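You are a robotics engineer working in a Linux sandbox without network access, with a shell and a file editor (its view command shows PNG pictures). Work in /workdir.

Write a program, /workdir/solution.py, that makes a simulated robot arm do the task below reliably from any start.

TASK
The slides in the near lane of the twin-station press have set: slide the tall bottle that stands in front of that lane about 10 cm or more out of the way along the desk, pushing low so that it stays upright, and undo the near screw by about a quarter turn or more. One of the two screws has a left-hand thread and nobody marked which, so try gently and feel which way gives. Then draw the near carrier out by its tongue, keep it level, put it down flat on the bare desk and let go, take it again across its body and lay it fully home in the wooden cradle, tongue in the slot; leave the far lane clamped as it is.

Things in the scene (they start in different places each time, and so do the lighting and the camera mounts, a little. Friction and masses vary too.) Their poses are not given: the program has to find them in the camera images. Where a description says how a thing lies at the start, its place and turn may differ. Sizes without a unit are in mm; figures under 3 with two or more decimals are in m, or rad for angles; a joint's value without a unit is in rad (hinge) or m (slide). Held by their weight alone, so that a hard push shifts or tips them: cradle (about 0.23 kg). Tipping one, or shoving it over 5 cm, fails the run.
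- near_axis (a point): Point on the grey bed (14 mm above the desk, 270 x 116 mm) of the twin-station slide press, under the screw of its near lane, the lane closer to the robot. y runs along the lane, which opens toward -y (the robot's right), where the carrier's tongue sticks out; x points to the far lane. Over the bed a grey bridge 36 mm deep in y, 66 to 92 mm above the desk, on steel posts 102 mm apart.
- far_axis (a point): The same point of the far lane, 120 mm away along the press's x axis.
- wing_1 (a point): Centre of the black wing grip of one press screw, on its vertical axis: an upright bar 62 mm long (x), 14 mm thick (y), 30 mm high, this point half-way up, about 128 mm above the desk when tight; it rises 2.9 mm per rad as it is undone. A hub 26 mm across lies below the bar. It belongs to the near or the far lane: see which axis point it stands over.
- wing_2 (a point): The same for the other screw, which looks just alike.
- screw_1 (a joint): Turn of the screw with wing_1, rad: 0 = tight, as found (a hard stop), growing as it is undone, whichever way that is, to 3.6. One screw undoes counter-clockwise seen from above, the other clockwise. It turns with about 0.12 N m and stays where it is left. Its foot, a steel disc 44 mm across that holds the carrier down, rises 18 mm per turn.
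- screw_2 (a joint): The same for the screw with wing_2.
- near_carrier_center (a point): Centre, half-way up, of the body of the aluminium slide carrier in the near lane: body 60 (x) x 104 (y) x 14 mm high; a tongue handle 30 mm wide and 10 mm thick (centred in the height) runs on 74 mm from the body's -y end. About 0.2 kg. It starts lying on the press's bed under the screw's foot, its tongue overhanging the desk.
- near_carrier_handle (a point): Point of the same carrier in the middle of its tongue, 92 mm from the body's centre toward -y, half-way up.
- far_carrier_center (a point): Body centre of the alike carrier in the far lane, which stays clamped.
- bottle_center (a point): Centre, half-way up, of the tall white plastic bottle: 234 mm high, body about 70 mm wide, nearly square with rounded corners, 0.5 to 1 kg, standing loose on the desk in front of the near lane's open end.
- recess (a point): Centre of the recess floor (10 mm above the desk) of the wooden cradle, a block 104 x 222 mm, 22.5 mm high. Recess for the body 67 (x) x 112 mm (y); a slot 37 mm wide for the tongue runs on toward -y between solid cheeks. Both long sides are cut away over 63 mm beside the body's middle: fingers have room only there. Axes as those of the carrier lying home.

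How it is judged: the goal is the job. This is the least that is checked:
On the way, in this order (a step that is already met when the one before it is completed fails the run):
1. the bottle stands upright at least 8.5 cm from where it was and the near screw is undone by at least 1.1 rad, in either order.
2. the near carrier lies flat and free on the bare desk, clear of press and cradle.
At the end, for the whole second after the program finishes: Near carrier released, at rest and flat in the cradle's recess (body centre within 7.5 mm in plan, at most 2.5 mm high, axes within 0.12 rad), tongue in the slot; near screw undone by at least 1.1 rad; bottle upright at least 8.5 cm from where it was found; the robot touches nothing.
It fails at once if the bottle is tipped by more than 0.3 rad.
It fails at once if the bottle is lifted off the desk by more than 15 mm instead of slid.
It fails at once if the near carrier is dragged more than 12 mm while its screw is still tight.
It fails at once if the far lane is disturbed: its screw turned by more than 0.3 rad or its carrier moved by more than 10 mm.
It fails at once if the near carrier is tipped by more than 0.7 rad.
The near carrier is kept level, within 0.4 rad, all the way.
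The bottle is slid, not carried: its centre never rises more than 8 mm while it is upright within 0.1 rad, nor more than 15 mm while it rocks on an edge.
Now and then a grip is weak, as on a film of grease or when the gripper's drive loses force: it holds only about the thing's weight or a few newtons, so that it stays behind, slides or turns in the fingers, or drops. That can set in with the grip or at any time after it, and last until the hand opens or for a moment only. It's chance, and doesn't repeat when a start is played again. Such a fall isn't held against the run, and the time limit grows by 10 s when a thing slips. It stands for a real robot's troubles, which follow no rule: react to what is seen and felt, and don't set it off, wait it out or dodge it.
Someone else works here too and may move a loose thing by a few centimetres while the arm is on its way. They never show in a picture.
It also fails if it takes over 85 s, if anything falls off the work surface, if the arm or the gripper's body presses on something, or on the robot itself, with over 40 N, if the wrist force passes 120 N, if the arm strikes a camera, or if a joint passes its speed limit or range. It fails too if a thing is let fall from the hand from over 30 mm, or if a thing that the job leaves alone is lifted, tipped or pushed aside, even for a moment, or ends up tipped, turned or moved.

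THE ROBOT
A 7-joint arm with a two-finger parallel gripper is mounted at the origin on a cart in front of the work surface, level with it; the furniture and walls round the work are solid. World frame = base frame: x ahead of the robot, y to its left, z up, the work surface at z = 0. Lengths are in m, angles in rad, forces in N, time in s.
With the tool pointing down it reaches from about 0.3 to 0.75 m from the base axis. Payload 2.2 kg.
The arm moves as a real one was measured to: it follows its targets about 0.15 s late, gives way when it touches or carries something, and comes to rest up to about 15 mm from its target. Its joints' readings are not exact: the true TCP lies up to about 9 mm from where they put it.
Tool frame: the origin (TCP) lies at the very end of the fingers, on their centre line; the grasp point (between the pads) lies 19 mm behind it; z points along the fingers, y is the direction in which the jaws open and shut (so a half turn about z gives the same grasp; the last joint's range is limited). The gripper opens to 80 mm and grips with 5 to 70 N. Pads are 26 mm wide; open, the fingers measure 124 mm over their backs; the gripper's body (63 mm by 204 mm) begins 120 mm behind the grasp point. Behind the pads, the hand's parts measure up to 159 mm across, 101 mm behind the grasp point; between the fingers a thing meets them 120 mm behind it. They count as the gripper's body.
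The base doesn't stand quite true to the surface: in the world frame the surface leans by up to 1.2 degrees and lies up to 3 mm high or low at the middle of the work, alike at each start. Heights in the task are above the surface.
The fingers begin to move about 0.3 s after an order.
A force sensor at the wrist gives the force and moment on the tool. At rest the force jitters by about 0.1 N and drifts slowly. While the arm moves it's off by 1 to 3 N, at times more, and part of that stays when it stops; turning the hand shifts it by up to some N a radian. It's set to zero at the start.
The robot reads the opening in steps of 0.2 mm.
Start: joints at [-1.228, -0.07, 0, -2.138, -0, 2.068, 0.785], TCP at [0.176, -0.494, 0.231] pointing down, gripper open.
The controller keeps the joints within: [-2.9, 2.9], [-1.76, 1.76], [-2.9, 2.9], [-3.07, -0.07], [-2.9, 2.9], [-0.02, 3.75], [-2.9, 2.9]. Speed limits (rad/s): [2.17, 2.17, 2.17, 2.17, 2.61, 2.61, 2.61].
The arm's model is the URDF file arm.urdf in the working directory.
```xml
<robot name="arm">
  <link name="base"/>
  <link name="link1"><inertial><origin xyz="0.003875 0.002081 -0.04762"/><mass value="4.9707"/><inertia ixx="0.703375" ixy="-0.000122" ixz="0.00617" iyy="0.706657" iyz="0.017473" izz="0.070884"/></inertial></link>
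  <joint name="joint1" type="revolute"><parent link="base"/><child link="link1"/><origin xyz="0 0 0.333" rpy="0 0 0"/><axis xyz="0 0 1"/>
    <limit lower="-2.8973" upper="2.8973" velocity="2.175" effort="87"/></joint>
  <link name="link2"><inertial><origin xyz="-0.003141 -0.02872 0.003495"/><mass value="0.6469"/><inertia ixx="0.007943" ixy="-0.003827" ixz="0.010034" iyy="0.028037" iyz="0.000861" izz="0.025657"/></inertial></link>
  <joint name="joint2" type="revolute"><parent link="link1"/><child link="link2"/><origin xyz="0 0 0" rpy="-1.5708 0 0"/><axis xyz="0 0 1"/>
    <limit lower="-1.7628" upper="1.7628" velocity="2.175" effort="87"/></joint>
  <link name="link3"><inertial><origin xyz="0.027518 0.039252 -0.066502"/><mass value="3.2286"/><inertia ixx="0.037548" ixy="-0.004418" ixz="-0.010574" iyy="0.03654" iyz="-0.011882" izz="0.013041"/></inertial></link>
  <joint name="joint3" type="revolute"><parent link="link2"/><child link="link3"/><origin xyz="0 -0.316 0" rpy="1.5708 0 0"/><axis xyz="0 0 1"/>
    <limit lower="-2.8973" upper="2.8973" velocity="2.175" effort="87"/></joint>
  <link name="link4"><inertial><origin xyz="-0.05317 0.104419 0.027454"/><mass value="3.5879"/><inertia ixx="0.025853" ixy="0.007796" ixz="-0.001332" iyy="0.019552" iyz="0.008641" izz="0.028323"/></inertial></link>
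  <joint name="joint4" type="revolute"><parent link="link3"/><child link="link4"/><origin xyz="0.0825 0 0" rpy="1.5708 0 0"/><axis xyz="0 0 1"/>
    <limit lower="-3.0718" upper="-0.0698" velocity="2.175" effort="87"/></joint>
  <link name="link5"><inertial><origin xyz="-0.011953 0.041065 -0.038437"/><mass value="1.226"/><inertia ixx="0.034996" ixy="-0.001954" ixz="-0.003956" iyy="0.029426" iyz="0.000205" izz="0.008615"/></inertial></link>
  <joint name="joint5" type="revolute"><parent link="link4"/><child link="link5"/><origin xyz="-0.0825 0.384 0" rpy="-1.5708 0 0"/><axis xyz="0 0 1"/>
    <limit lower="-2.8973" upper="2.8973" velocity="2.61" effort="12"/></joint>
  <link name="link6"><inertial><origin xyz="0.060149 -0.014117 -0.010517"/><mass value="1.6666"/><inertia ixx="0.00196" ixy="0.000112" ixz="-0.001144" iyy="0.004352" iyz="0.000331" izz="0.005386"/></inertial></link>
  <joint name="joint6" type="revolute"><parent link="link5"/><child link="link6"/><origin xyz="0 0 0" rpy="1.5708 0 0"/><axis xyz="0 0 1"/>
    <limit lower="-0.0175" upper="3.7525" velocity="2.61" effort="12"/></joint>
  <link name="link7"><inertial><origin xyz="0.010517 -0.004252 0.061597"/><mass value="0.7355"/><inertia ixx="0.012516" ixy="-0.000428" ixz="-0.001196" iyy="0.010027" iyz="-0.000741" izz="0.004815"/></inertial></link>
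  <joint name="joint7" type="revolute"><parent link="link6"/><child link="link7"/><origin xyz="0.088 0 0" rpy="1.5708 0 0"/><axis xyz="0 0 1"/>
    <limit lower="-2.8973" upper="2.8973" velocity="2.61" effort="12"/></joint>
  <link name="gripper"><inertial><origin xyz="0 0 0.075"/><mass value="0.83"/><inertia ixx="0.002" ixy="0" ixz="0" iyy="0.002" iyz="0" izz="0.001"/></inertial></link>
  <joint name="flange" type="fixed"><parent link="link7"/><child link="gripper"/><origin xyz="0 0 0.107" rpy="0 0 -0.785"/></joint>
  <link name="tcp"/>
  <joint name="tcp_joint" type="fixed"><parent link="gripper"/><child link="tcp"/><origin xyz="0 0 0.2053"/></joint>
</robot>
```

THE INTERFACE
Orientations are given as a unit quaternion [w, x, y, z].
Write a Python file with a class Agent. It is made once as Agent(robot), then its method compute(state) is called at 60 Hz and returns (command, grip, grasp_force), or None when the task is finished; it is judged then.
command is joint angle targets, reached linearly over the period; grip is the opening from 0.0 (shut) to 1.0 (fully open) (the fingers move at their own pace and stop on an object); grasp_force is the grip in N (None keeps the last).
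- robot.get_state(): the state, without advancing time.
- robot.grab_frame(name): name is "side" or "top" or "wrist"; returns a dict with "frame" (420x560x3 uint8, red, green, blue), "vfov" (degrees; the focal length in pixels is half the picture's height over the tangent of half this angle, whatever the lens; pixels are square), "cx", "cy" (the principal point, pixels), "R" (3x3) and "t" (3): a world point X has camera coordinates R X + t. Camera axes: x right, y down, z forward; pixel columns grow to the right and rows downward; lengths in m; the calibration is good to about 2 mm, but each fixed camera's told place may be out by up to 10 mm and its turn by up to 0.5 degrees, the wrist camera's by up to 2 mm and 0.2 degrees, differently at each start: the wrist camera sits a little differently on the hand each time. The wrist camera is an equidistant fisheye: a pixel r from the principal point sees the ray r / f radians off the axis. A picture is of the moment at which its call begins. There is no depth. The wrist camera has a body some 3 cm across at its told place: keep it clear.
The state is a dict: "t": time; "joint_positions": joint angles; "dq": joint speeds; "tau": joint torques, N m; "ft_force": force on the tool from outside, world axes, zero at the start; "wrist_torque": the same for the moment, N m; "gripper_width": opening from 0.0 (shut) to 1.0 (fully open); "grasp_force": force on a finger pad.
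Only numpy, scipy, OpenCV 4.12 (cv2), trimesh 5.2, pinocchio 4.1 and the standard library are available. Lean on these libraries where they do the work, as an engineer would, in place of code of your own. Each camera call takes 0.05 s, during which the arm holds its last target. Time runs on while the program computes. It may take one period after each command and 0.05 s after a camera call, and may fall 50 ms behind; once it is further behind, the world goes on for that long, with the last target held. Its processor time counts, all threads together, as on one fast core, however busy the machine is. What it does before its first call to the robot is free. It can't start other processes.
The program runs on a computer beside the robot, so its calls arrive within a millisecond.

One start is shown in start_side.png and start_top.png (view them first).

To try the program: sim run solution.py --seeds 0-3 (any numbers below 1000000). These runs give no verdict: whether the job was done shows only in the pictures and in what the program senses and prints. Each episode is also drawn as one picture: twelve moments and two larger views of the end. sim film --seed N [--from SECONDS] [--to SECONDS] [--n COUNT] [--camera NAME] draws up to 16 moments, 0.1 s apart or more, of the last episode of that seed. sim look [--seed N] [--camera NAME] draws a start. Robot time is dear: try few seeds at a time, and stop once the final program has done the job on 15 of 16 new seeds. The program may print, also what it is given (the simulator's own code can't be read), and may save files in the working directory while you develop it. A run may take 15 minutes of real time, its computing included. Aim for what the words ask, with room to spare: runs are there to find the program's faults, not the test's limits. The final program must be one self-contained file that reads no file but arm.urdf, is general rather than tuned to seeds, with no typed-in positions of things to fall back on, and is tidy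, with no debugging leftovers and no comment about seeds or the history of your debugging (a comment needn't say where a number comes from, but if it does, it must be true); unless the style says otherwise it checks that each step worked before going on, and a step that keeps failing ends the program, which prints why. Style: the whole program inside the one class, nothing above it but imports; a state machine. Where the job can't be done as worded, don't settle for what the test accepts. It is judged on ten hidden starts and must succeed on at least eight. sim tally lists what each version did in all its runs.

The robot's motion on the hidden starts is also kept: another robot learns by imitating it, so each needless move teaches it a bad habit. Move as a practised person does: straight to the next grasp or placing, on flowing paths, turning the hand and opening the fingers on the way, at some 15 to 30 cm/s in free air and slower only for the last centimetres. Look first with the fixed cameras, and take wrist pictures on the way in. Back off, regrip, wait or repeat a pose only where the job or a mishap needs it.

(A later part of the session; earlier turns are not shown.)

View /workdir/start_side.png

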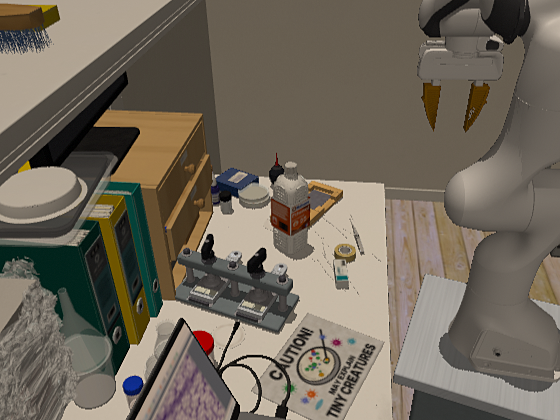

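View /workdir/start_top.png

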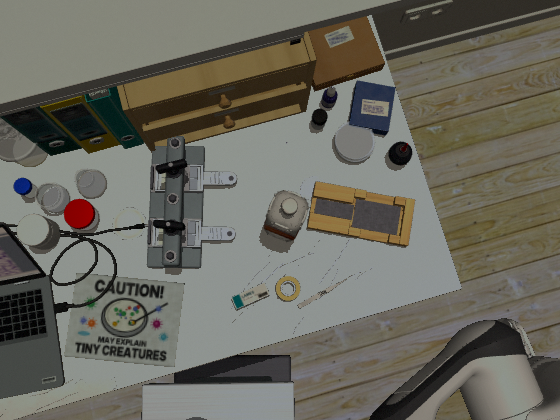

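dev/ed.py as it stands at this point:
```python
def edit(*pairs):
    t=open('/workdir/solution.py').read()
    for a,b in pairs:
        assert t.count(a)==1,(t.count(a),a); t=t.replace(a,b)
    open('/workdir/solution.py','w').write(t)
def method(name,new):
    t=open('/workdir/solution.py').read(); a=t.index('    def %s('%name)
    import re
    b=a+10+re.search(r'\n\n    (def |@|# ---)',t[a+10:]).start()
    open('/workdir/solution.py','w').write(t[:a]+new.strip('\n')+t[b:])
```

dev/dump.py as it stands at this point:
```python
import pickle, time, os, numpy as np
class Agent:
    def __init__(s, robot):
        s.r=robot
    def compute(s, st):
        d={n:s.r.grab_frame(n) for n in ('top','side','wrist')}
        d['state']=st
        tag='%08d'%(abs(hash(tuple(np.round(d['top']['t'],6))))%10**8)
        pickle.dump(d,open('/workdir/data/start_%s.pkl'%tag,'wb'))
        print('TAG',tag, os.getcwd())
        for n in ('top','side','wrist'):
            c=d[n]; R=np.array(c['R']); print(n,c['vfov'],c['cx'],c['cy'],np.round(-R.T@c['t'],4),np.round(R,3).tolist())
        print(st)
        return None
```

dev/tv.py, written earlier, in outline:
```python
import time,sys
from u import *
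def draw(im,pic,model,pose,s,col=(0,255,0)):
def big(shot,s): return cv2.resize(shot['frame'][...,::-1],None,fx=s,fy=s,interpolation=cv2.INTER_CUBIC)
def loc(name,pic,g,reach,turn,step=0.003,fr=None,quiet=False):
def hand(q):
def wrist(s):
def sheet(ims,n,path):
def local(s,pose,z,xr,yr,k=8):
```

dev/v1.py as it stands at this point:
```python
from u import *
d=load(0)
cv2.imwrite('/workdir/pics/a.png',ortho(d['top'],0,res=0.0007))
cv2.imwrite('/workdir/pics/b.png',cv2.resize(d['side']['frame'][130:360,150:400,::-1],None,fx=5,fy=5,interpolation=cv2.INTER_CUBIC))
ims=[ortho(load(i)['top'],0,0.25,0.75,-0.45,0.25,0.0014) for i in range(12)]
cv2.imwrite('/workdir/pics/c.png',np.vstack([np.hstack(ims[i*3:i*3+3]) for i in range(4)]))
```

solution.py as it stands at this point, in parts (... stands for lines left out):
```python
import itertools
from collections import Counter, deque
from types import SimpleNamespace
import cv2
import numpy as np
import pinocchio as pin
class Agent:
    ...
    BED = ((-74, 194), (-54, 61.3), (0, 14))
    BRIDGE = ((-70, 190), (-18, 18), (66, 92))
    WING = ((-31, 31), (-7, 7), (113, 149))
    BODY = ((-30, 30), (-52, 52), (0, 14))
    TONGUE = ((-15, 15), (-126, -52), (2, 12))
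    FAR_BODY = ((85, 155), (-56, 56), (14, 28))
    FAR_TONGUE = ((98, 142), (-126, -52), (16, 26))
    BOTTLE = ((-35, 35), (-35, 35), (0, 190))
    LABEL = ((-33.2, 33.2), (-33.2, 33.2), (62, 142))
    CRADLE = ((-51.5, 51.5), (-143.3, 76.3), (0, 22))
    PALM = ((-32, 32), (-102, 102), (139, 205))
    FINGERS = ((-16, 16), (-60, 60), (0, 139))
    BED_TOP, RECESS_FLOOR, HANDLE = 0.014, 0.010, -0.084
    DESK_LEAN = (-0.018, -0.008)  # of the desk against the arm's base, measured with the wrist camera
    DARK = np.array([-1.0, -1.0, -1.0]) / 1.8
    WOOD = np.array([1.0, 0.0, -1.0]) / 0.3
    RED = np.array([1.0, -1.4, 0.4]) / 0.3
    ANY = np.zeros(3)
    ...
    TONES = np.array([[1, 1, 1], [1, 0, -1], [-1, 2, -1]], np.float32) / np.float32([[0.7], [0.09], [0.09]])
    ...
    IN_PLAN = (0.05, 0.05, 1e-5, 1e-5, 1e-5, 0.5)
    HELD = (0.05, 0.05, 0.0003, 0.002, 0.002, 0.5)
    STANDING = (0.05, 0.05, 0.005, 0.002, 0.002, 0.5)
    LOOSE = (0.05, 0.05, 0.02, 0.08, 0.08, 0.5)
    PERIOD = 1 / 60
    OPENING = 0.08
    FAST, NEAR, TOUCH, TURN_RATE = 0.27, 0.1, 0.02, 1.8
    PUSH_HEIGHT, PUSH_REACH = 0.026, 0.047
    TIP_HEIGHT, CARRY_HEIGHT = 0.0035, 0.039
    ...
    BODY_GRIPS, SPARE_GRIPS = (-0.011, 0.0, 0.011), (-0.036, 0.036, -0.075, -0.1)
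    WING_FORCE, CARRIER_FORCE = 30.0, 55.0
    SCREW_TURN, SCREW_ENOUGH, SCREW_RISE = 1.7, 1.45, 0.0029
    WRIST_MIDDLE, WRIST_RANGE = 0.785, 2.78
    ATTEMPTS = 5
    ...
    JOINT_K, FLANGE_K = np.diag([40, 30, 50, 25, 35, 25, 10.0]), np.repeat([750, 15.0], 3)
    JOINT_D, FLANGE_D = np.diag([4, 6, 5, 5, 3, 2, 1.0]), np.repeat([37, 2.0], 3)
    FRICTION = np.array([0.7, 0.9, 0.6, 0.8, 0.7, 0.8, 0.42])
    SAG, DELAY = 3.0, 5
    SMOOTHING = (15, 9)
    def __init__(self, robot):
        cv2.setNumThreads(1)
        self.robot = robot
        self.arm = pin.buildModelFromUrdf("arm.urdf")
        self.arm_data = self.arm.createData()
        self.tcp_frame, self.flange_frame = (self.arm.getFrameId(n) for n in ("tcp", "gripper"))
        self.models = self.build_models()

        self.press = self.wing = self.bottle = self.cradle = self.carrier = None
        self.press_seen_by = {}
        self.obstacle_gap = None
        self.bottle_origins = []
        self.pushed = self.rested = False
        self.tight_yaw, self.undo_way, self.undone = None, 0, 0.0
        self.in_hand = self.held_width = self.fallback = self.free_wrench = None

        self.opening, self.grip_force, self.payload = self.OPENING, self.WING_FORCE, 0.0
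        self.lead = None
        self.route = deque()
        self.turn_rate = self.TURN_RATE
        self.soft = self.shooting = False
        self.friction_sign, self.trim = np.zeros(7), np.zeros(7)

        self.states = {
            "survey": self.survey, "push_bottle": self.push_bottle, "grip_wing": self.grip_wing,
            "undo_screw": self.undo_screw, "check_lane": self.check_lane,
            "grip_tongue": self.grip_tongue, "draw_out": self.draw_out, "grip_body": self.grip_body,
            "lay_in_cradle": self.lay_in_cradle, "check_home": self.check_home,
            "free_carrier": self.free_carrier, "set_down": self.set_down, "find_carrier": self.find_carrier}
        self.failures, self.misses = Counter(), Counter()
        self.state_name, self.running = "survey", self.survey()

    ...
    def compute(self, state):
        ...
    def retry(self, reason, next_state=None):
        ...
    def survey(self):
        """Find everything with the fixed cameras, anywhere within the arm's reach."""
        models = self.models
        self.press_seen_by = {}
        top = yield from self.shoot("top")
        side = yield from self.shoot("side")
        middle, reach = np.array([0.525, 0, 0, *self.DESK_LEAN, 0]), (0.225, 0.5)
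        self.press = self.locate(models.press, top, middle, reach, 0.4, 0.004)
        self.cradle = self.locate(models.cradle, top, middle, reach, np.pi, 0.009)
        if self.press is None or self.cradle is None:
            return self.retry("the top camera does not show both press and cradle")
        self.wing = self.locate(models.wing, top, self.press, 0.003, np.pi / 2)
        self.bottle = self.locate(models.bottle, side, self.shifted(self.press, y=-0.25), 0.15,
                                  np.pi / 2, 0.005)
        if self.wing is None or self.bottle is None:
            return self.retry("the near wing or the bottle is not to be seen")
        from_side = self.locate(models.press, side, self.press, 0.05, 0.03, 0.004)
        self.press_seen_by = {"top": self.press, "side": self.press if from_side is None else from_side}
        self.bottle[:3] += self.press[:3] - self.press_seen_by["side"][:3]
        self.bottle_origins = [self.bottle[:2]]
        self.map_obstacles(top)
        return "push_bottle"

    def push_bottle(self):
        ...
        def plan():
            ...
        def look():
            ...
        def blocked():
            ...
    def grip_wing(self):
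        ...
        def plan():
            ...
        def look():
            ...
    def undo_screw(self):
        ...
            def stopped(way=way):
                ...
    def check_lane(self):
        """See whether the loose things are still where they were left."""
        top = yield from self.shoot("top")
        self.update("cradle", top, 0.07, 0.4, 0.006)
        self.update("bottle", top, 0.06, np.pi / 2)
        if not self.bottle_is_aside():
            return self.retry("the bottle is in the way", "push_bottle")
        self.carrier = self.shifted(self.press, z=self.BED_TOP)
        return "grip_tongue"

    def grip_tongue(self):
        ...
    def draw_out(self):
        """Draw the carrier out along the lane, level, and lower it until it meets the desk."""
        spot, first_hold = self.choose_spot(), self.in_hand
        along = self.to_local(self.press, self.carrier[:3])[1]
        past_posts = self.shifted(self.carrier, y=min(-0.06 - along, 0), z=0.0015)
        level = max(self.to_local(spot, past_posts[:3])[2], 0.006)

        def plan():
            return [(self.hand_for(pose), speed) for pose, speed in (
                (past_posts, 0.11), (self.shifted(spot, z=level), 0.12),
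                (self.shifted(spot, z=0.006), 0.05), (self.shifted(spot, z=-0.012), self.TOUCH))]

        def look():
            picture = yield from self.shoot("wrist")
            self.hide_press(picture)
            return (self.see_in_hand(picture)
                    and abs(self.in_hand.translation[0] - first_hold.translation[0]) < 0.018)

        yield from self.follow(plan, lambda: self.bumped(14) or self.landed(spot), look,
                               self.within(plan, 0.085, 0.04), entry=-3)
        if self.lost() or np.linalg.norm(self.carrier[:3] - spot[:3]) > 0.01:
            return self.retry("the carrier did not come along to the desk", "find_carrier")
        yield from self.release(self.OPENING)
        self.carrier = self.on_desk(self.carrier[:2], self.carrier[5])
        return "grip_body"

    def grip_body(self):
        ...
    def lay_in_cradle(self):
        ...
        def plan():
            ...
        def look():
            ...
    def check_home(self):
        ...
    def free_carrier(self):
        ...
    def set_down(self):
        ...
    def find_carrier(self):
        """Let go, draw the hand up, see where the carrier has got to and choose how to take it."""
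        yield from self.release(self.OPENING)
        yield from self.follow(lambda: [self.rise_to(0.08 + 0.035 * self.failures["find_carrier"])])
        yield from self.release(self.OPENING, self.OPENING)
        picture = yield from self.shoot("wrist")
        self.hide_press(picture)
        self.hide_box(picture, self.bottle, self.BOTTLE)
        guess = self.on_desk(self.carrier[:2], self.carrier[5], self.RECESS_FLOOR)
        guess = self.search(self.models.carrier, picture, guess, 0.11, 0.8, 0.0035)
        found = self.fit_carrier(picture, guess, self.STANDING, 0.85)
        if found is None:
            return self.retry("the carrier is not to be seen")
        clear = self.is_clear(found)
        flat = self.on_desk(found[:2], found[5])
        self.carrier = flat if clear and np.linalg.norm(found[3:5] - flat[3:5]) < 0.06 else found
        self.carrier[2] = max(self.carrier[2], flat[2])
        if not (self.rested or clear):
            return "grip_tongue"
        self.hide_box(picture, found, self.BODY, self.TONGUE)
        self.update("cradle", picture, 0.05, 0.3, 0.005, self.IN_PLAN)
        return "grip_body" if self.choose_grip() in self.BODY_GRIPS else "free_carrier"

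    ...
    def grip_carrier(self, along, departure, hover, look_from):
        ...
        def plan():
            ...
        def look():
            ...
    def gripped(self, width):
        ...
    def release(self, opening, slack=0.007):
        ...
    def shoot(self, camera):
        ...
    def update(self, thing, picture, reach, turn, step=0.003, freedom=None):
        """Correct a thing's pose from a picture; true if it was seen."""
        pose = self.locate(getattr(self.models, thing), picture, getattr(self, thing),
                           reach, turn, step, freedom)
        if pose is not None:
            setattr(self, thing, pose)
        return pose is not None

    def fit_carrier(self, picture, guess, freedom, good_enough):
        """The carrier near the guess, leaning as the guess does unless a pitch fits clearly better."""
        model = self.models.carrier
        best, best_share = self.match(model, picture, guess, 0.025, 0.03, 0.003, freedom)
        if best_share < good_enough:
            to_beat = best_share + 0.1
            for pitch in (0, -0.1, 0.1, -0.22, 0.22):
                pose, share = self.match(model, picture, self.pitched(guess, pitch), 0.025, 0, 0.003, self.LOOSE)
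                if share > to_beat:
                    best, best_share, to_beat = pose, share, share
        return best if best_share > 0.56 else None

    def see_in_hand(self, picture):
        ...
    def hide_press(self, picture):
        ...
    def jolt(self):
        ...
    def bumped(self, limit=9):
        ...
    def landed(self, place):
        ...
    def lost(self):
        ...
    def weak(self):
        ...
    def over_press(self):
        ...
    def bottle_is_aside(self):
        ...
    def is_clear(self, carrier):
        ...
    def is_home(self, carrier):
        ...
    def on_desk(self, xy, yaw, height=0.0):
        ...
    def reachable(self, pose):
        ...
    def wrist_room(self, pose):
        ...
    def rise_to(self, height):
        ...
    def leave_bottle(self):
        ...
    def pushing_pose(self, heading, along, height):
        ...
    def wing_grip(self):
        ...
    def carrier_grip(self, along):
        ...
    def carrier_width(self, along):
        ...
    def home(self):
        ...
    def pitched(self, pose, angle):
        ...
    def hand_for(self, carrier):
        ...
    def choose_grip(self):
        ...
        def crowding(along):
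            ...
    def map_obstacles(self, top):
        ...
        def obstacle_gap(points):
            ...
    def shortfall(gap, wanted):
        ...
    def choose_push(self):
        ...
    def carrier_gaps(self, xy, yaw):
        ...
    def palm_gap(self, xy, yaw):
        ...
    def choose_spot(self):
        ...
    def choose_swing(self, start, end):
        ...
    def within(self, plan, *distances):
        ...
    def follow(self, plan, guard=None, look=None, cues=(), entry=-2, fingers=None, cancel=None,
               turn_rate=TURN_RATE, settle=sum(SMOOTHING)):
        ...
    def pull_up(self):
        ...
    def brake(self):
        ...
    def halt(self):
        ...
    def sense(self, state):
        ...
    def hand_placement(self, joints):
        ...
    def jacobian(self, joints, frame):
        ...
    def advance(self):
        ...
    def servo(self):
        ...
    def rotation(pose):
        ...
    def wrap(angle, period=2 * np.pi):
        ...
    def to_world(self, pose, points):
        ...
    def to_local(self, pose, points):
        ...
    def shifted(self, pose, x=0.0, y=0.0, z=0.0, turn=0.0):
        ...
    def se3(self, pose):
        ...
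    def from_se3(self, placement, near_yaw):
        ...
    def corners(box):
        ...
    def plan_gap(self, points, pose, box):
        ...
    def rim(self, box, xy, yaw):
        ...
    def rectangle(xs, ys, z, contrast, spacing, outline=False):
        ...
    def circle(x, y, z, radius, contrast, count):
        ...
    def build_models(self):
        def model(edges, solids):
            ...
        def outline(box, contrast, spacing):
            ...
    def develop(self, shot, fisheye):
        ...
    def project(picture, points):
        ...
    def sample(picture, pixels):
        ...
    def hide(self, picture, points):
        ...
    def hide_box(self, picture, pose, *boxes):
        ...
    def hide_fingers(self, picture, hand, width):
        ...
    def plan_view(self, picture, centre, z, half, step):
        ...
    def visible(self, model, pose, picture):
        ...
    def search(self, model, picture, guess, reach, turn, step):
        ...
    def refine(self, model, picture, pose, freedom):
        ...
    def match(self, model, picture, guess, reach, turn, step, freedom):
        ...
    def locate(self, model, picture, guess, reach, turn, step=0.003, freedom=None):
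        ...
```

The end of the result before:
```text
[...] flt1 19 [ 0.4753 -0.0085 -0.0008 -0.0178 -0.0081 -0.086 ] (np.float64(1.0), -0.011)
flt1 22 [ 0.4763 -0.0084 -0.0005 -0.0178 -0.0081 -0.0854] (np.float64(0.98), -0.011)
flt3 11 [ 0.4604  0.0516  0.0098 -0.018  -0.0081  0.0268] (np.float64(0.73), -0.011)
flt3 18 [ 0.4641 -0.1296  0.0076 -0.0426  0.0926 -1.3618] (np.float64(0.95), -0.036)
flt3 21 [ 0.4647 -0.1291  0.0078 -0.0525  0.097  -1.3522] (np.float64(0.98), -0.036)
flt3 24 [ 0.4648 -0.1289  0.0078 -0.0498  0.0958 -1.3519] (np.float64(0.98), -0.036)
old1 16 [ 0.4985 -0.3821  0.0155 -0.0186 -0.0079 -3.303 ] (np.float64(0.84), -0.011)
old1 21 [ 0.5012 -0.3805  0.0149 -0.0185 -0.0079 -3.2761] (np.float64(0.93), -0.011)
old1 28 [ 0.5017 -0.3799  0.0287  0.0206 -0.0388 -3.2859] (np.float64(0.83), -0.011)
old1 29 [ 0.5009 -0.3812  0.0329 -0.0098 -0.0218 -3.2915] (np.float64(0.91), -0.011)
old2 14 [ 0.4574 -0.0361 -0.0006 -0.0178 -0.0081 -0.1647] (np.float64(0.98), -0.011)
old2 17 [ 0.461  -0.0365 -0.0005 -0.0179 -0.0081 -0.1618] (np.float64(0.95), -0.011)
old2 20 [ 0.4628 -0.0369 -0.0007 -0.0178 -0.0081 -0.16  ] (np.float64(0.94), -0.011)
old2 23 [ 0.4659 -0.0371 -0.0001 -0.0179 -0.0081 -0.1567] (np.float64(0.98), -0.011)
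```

```bash
cd /workdir/dev; python - <<'E'
from ed import *
edit(("""        return "grip_body" if self.choose_grip() in self.BODY_GRIPS else "free_carrier"
""","""        if self.choose_grip() in self.SPARE_GRIPS:
            return self.retry("the fingers have no room beside the carrier's middle", "free_carrier")
        return "grip_body"
"""),("self.STANDING, 0.85)","self.STANDING, 0.9)"),
("""        top = yield from self.shoot("top")
        self.update("cradle", top, 0.07, 0.4, 0.006)
        self.update("bottle", top, 0.06, np.pi / 2)
""","        yield from self.recheck_desk()\n"),
("        spot, first_hold =","        yield from self.recheck_desk()\n        spot, first_hold ="),
("    def fit_carrier(","""    def recheck_desk(self):
        top = yield from self.shoot("top")
        self.update("cradle", top, 0.07, 0.4, 0.006)
        self.update("bottle", top, 0.05, np.pi / 2)

    def fit_carrier("""))
E
cd ..; sim run dev/dump.py --seeds 12-31 | awk '/^seed [0-9]+:/{s=$2; sub(":","",s)} /TAG/{print "mv data/start_"$2".pkl data/s"s".pkl"}' | sh; cd dev
cat > t8.py <<'E'
from tv import *
import os
class R:
    def __init__(s,d): s.d=d
    def grab_frame(s,n): return s.d[n]
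    def get_state(s): return s.d['state']
ims=[]; os.chdir('/workdir')
for i in range(32):
    d=load(i); a=Agent(R(d)); qs=[]; m=a.match
    def match(*x):
        r=m(*x); qs.append(round(float(r[1]),2)); return r
    a.match=match
    for _ in range(3): a.compute(d['state'])
    if a.state_name!='push_bottle': print(i,'FAIL',qs); continue
    h,l=a.choose_push(); b0=a.bottle.copy(); tr=b0[:2]+np.linspace(0,l,20)[:,None]*[np.cos(h),np.sin(h)]; a.bottle=a.on_desk(tr[-1],h); s=a.choose_spot(); g=a.shifted(s,y=a.HANDLE,turn=np.pi/2)
    print(i,qs,'b',b0[[0,1,5]].round(2),'head %.2f len %.3f lane %.3f'%(h,l,a.to_local(a.press,a.bottle[:3])[0]),'cr %.0f tong %.0f obs %.0f'%(a.plan_gap(tr,a.cradle,a.CRADLE).min()*1e3,a.plan_gap(tr,a.press,a.FAR_TONGUE).min()*1e3,a.obstacle_gap(tr[-1])*1e3),'spot',(np.ravel(a.carrier_gaps(s[:2],s[5]))*1e3).round(),'palm %.0f turn %.1f'%(a.palm_gap(g[:2],g[5])[0]*1e3,s[5]-a.press[5]),'wing %.2f'%a.wing_grip()[5])
    x,y=np.meshgrid(np.arange(.78,.28,-.002),np.arange(.2,-.44,-.002),indexing='ij'); im=ortho(d['top'],0,.28,.78,-.44,.2,.002,grid=False); im[a.obstacle_gap(np.stack([x,y],-1))<.001]=(200,0,200)
    for p in np.vstack([a.rim(a.BOTTLE,tr[-1],h)[0],a.rim(a.BODY,s[:2],s[5])[0],a.rim(a.TONGUE,s[:2],s[5])[0],tr]): cv2.circle(im,(int((.2-p[1])/.002),int((.78-p[0])/.002)),1,(0,255,0),-1)
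    ims.append(im)
sheet(ims,6,'/workdir/pics/a.png')
E
OMP_NUM_THREADS=1 python t8.py
```

View /workdir/pics/a.png

```text
0 [0.92, 0.99, 0.93, 0.99, 0.49] b [ 0.49 -0.1  -0.3 ] head -0.15 len 0.130 lane 0.168 cr 103 tong 105 obs 105 spot [29. 72. 65.] palm 29 turn -0.0 wing 1.43
1 [0.92, 0.97, 1.0, 0.74, 0.64] b [ 0.51 -0.07  0.47] head -0.39 len 0.145 lane 0.158 cr 125 tong 115 obs 78 spot [ 29.  95. 110.] palm 33 turn -0.0 wing 1.66
2 [0.85, 0.99, 1.0, 0.97, 0.51] b [ 0.48 -0.11 -0.23] head -0.19 len 0.135 lane 0.168 cr 61 tong 92 obs 117 spot [26. 26. 44.] palm 38 turn -0.1 wing 1.03
3 [0.95, 0.97, 1.0, 0.88, 0.77] b [ 0.5  -0.14  0.37] head 0.09 len 0.135 lane 0.178 cr 44 tong 97 obs 83 spot [29. 24. 54.] palm 53 turn -0.2 wing 1.58
4 [0.83, 0.98, 0.95, 0.96, 0.5] b [ 0.49 -0.1  -0.07] head -0.20 len 0.130 lane 0.169 cr 110 tong 93 obs 96 spot [29. 66. 68.] palm 29 turn -0.0 wing 1.41
5 [0.9, 0.98, 1.0, 0.96, 0.65] b [ 0.49 -0.08  0.11] head -0.11 len 0.135 lane 0.167 cr 116 tong 89 obs 83 spot [29. 80. 78.] palm 28 turn -0.0 wing 1.05
6 [0.91, 1.0, 0.95, 0.93, 0.72] b [ 0.49 -0.13  0.16] head -0.23 len 0.145 lane 0.168 cr 86 tong 117 obs 106 spot [29. 55. 85.] palm 32 turn -0.0 wing 1.43
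7 [0.87, 0.98, 1.0, 0.97, 0.72] b [ 0.48 -0.08 -0.41] head -0.13 len 0.140 lane 0.167 cr 87 tong 98 obs 93 spot [29. 58. 73.] palm 28 turn -0.0 wing 1.21
8 [0.92, 1.0, 0.95, 0.97, 0.74] b [ 0.5  -0.09 -0.33] head -0.43 len 0.160 lane 0.169 cr 88 tong 120 obs 83 spot [29. 59. 97.] palm 48 turn -0.0 wing 1.56
9 [0.9, 0.98, 0.98, 0.89, 0.52] b [ 0.53 -0.1   0.41] head -0.25 len 0.130 lane 0.163 cr 49 tong 92 obs 79 spot [26. 18. 32.] palm 69 turn -0.6 wing 2.21
10 [0.94, 0.99, 1.0, 0.94, 0.68] b [ 0.5  -0.12 -0.05] head -0.23 len 0.130 lane 0.168 cr 70 tong 105 obs 103 spot [29. 37. 72.] palm 29 turn -0.0 wing 1.28
11 [0.97, 0.99, 1.0, 0.96, 0.64] b [ 0.45 -0.11 -0.22] head -0.20 len 0.140 lane 0.168 cr 131 tong 102 obs 122 spot [ 29. 107.  48.] palm 29 turn -0.0 wing 1.10
12 [0.92, 0.98, 1.0, 1.0, 0.69] b [ 0.49 -0.06 -0.39] head -0.10 len 0.125 lane 0.168 cr 144 tong 88 obs 99 spot [29. 99. 64.] palm 29 turn -0.0 wing 1.50
13 [0.89, 1.0, 0.93, 0.91, 0.7] b [ 0.51 -0.07  0.14] head -0.11 len 0.130 lane 0.167 cr 64 tong 88 obs 88 spot [29. 27. 79.] palm 28 turn -0.0 wing 1.85
14 [0.88, 0.98, 1.0, 0.89, 0.66] b [ 0.52 -0.11  0.22] head -0.28 len 0.135 lane 0.164 cr 70 tong 109 obs 78 spot [ 24.  22. 101.] palm 32 turn -0.0 wing 1.98
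15 [0.93, 0.99, 0.9, 0.93, 0.61] b [ 0.49 -0.08  0.13] head -0.17 len 0.130 lane 0.169 cr 109 tong 101 obs 103 spot [29. 68. 71.] palm 30 turn -0.0 wing 1.39
16 [0.91, 0.99, 0.93, 0.99, 0.84] b [ 0.48 -0.12 -0.31] head 0.21 len 0.140 lane 0.168 cr 49 tong 68 obs 86 spot [24. 17. 64.] palm 37 turn -0.0 wing 1.73
17 [0.95, 0.97, 0.97, 0.82, 0.64] b [ 0.49 -0.12  0.39] head -0.24 len 0.135 lane 0.170 cr 85 tong 105 obs 94 spot [29. 44. 78.] palm 31 turn -0.0 wing 1.75
18 [0.92, 0.98, 0.95, 0.79, 0.67] b [ 0.49 -0.08  0.34] head -0.17 len 0.130 lane 0.168 cr 128 tong 91 obs 105 spot [29. 90. 58.] palm 28 turn -0.0 wing 1.65
19 [0.97, 0.98, 0.97, 0.73, 0.67] b [ 0.48 -0.06 -1.44] head -0.11 len 0.140 lane 0.168 cr 107 tong 90 obs 99 spot [29. 76. 61.] palm 30 turn -0.0 wing 1.60
20 [0.93, 1.0, 1.0, 0.91, 0.67] b [ 0.49 -0.12  0.16] head -0.17 len 0.135 lane 0.168 cr 106 tong 107 obs 98 spot [29. 72. 80.] palm 29 turn -0.0 wing 2.24
21 [0.81, 1.0, 0.96, 0.96, 0.54] b [ 0.5  -0.09 -0.24] head -0.19 len 0.135 lane 0.171 cr 132 tong 102 obs 104 spot [29. 99. 66.] palm 31 turn -0.0 wing 1.11
22 [0.92, 1.0, 0.93, 0.77, 0.63] b [ 0.51 -0.1   0.47] head -0.19 len 0.130 lane 0.169 cr 77 tong 103 obs 84 spot [29. 41. 84.] palm 29 turn -0.0 wing 1.82
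23 [0.89, 0.98, 1.0, 0.89, 0.57] b [ 0.49 -0.1   0.27] head -0.19 len 0.130 lane 0.169 cr 90 tong 98 obs 102 spot [29. 60. 72.] palm 29 turn -0.0 wing 1.27
24 [0.91, 1.0, 1.0, 0.99, 0.67] b [ 0.48 -0.1  -0.34] head -0.20 len 0.140 lane 0.170 cr 120 tong 104 obs 96 spot [29. 78. 85.] palm 31 turn -0.0 wing 1.42
25 [0.8, 0.99, 0.98, 0.88, 0.6] b [ 0.47 -0.1   0.23] head -0.21 len 0.140 lane 0.169 cr 92 tong 111 obs 105 spot [29. 68. 79.] palm 31 turn -0.0 wing 2.09
26 [0.94, 0.97, 1.0, 0.77, 0.55] b [ 0.51 -0.12  0.45] head -0.02 len 0.125 lane 0.168 cr 43 tong 92 obs 82 spot [16. 13. 33.] palm 68 turn -0.6 wing 1.28
27 [0.95, 1.0, 1.0, 0.89, 0.67] b [ 0.5  -0.13  0.19] head -0.26 len 0.135 lane 0.168 cr 84 tong 117 obs 92 spot [29. 76. 76.] palm 32 turn -0.0 wing 1.11
28 [0.9, 0.98, 1.0, 0.99, 0.68] b [ 0.48 -0.08 -0.41] head -0.17 len 0.140 lane 0.169 cr 103 tong 107 obs 99 spot [29. 89. 68.] palm 31 turn -0.0 wing 1.82
29 [0.96, 0.97, 0.95, 0.85, 0.49] b [ 0.47 -0.1   0.18] head -0.12 len 0.140 lane 0.167 cr 59 tong 97 obs 105 spot [29. 41. 60.] palm 28 turn -0.0 wing 1.63
30 [0.89, 0.92, 1.0, 0.96, 0.62] b [ 0.49 -0.13 -0.05] head 0.36 len 0.140 lane 0.168 cr 31 tong 67 obs 79 spot [21. 17. 23.] palm 76 turn -0.5 wing 1.20
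31 [0.91, 0.91, 1.0, 0.93, 0.71] b [ 0.52 -0.13  0.13] head 0.24 len 0.135 lane 0.166 cr 39 tong 67 obs 79 spot [26. 21. 30.] palm 74 turn -0.4 wing 2.10
```

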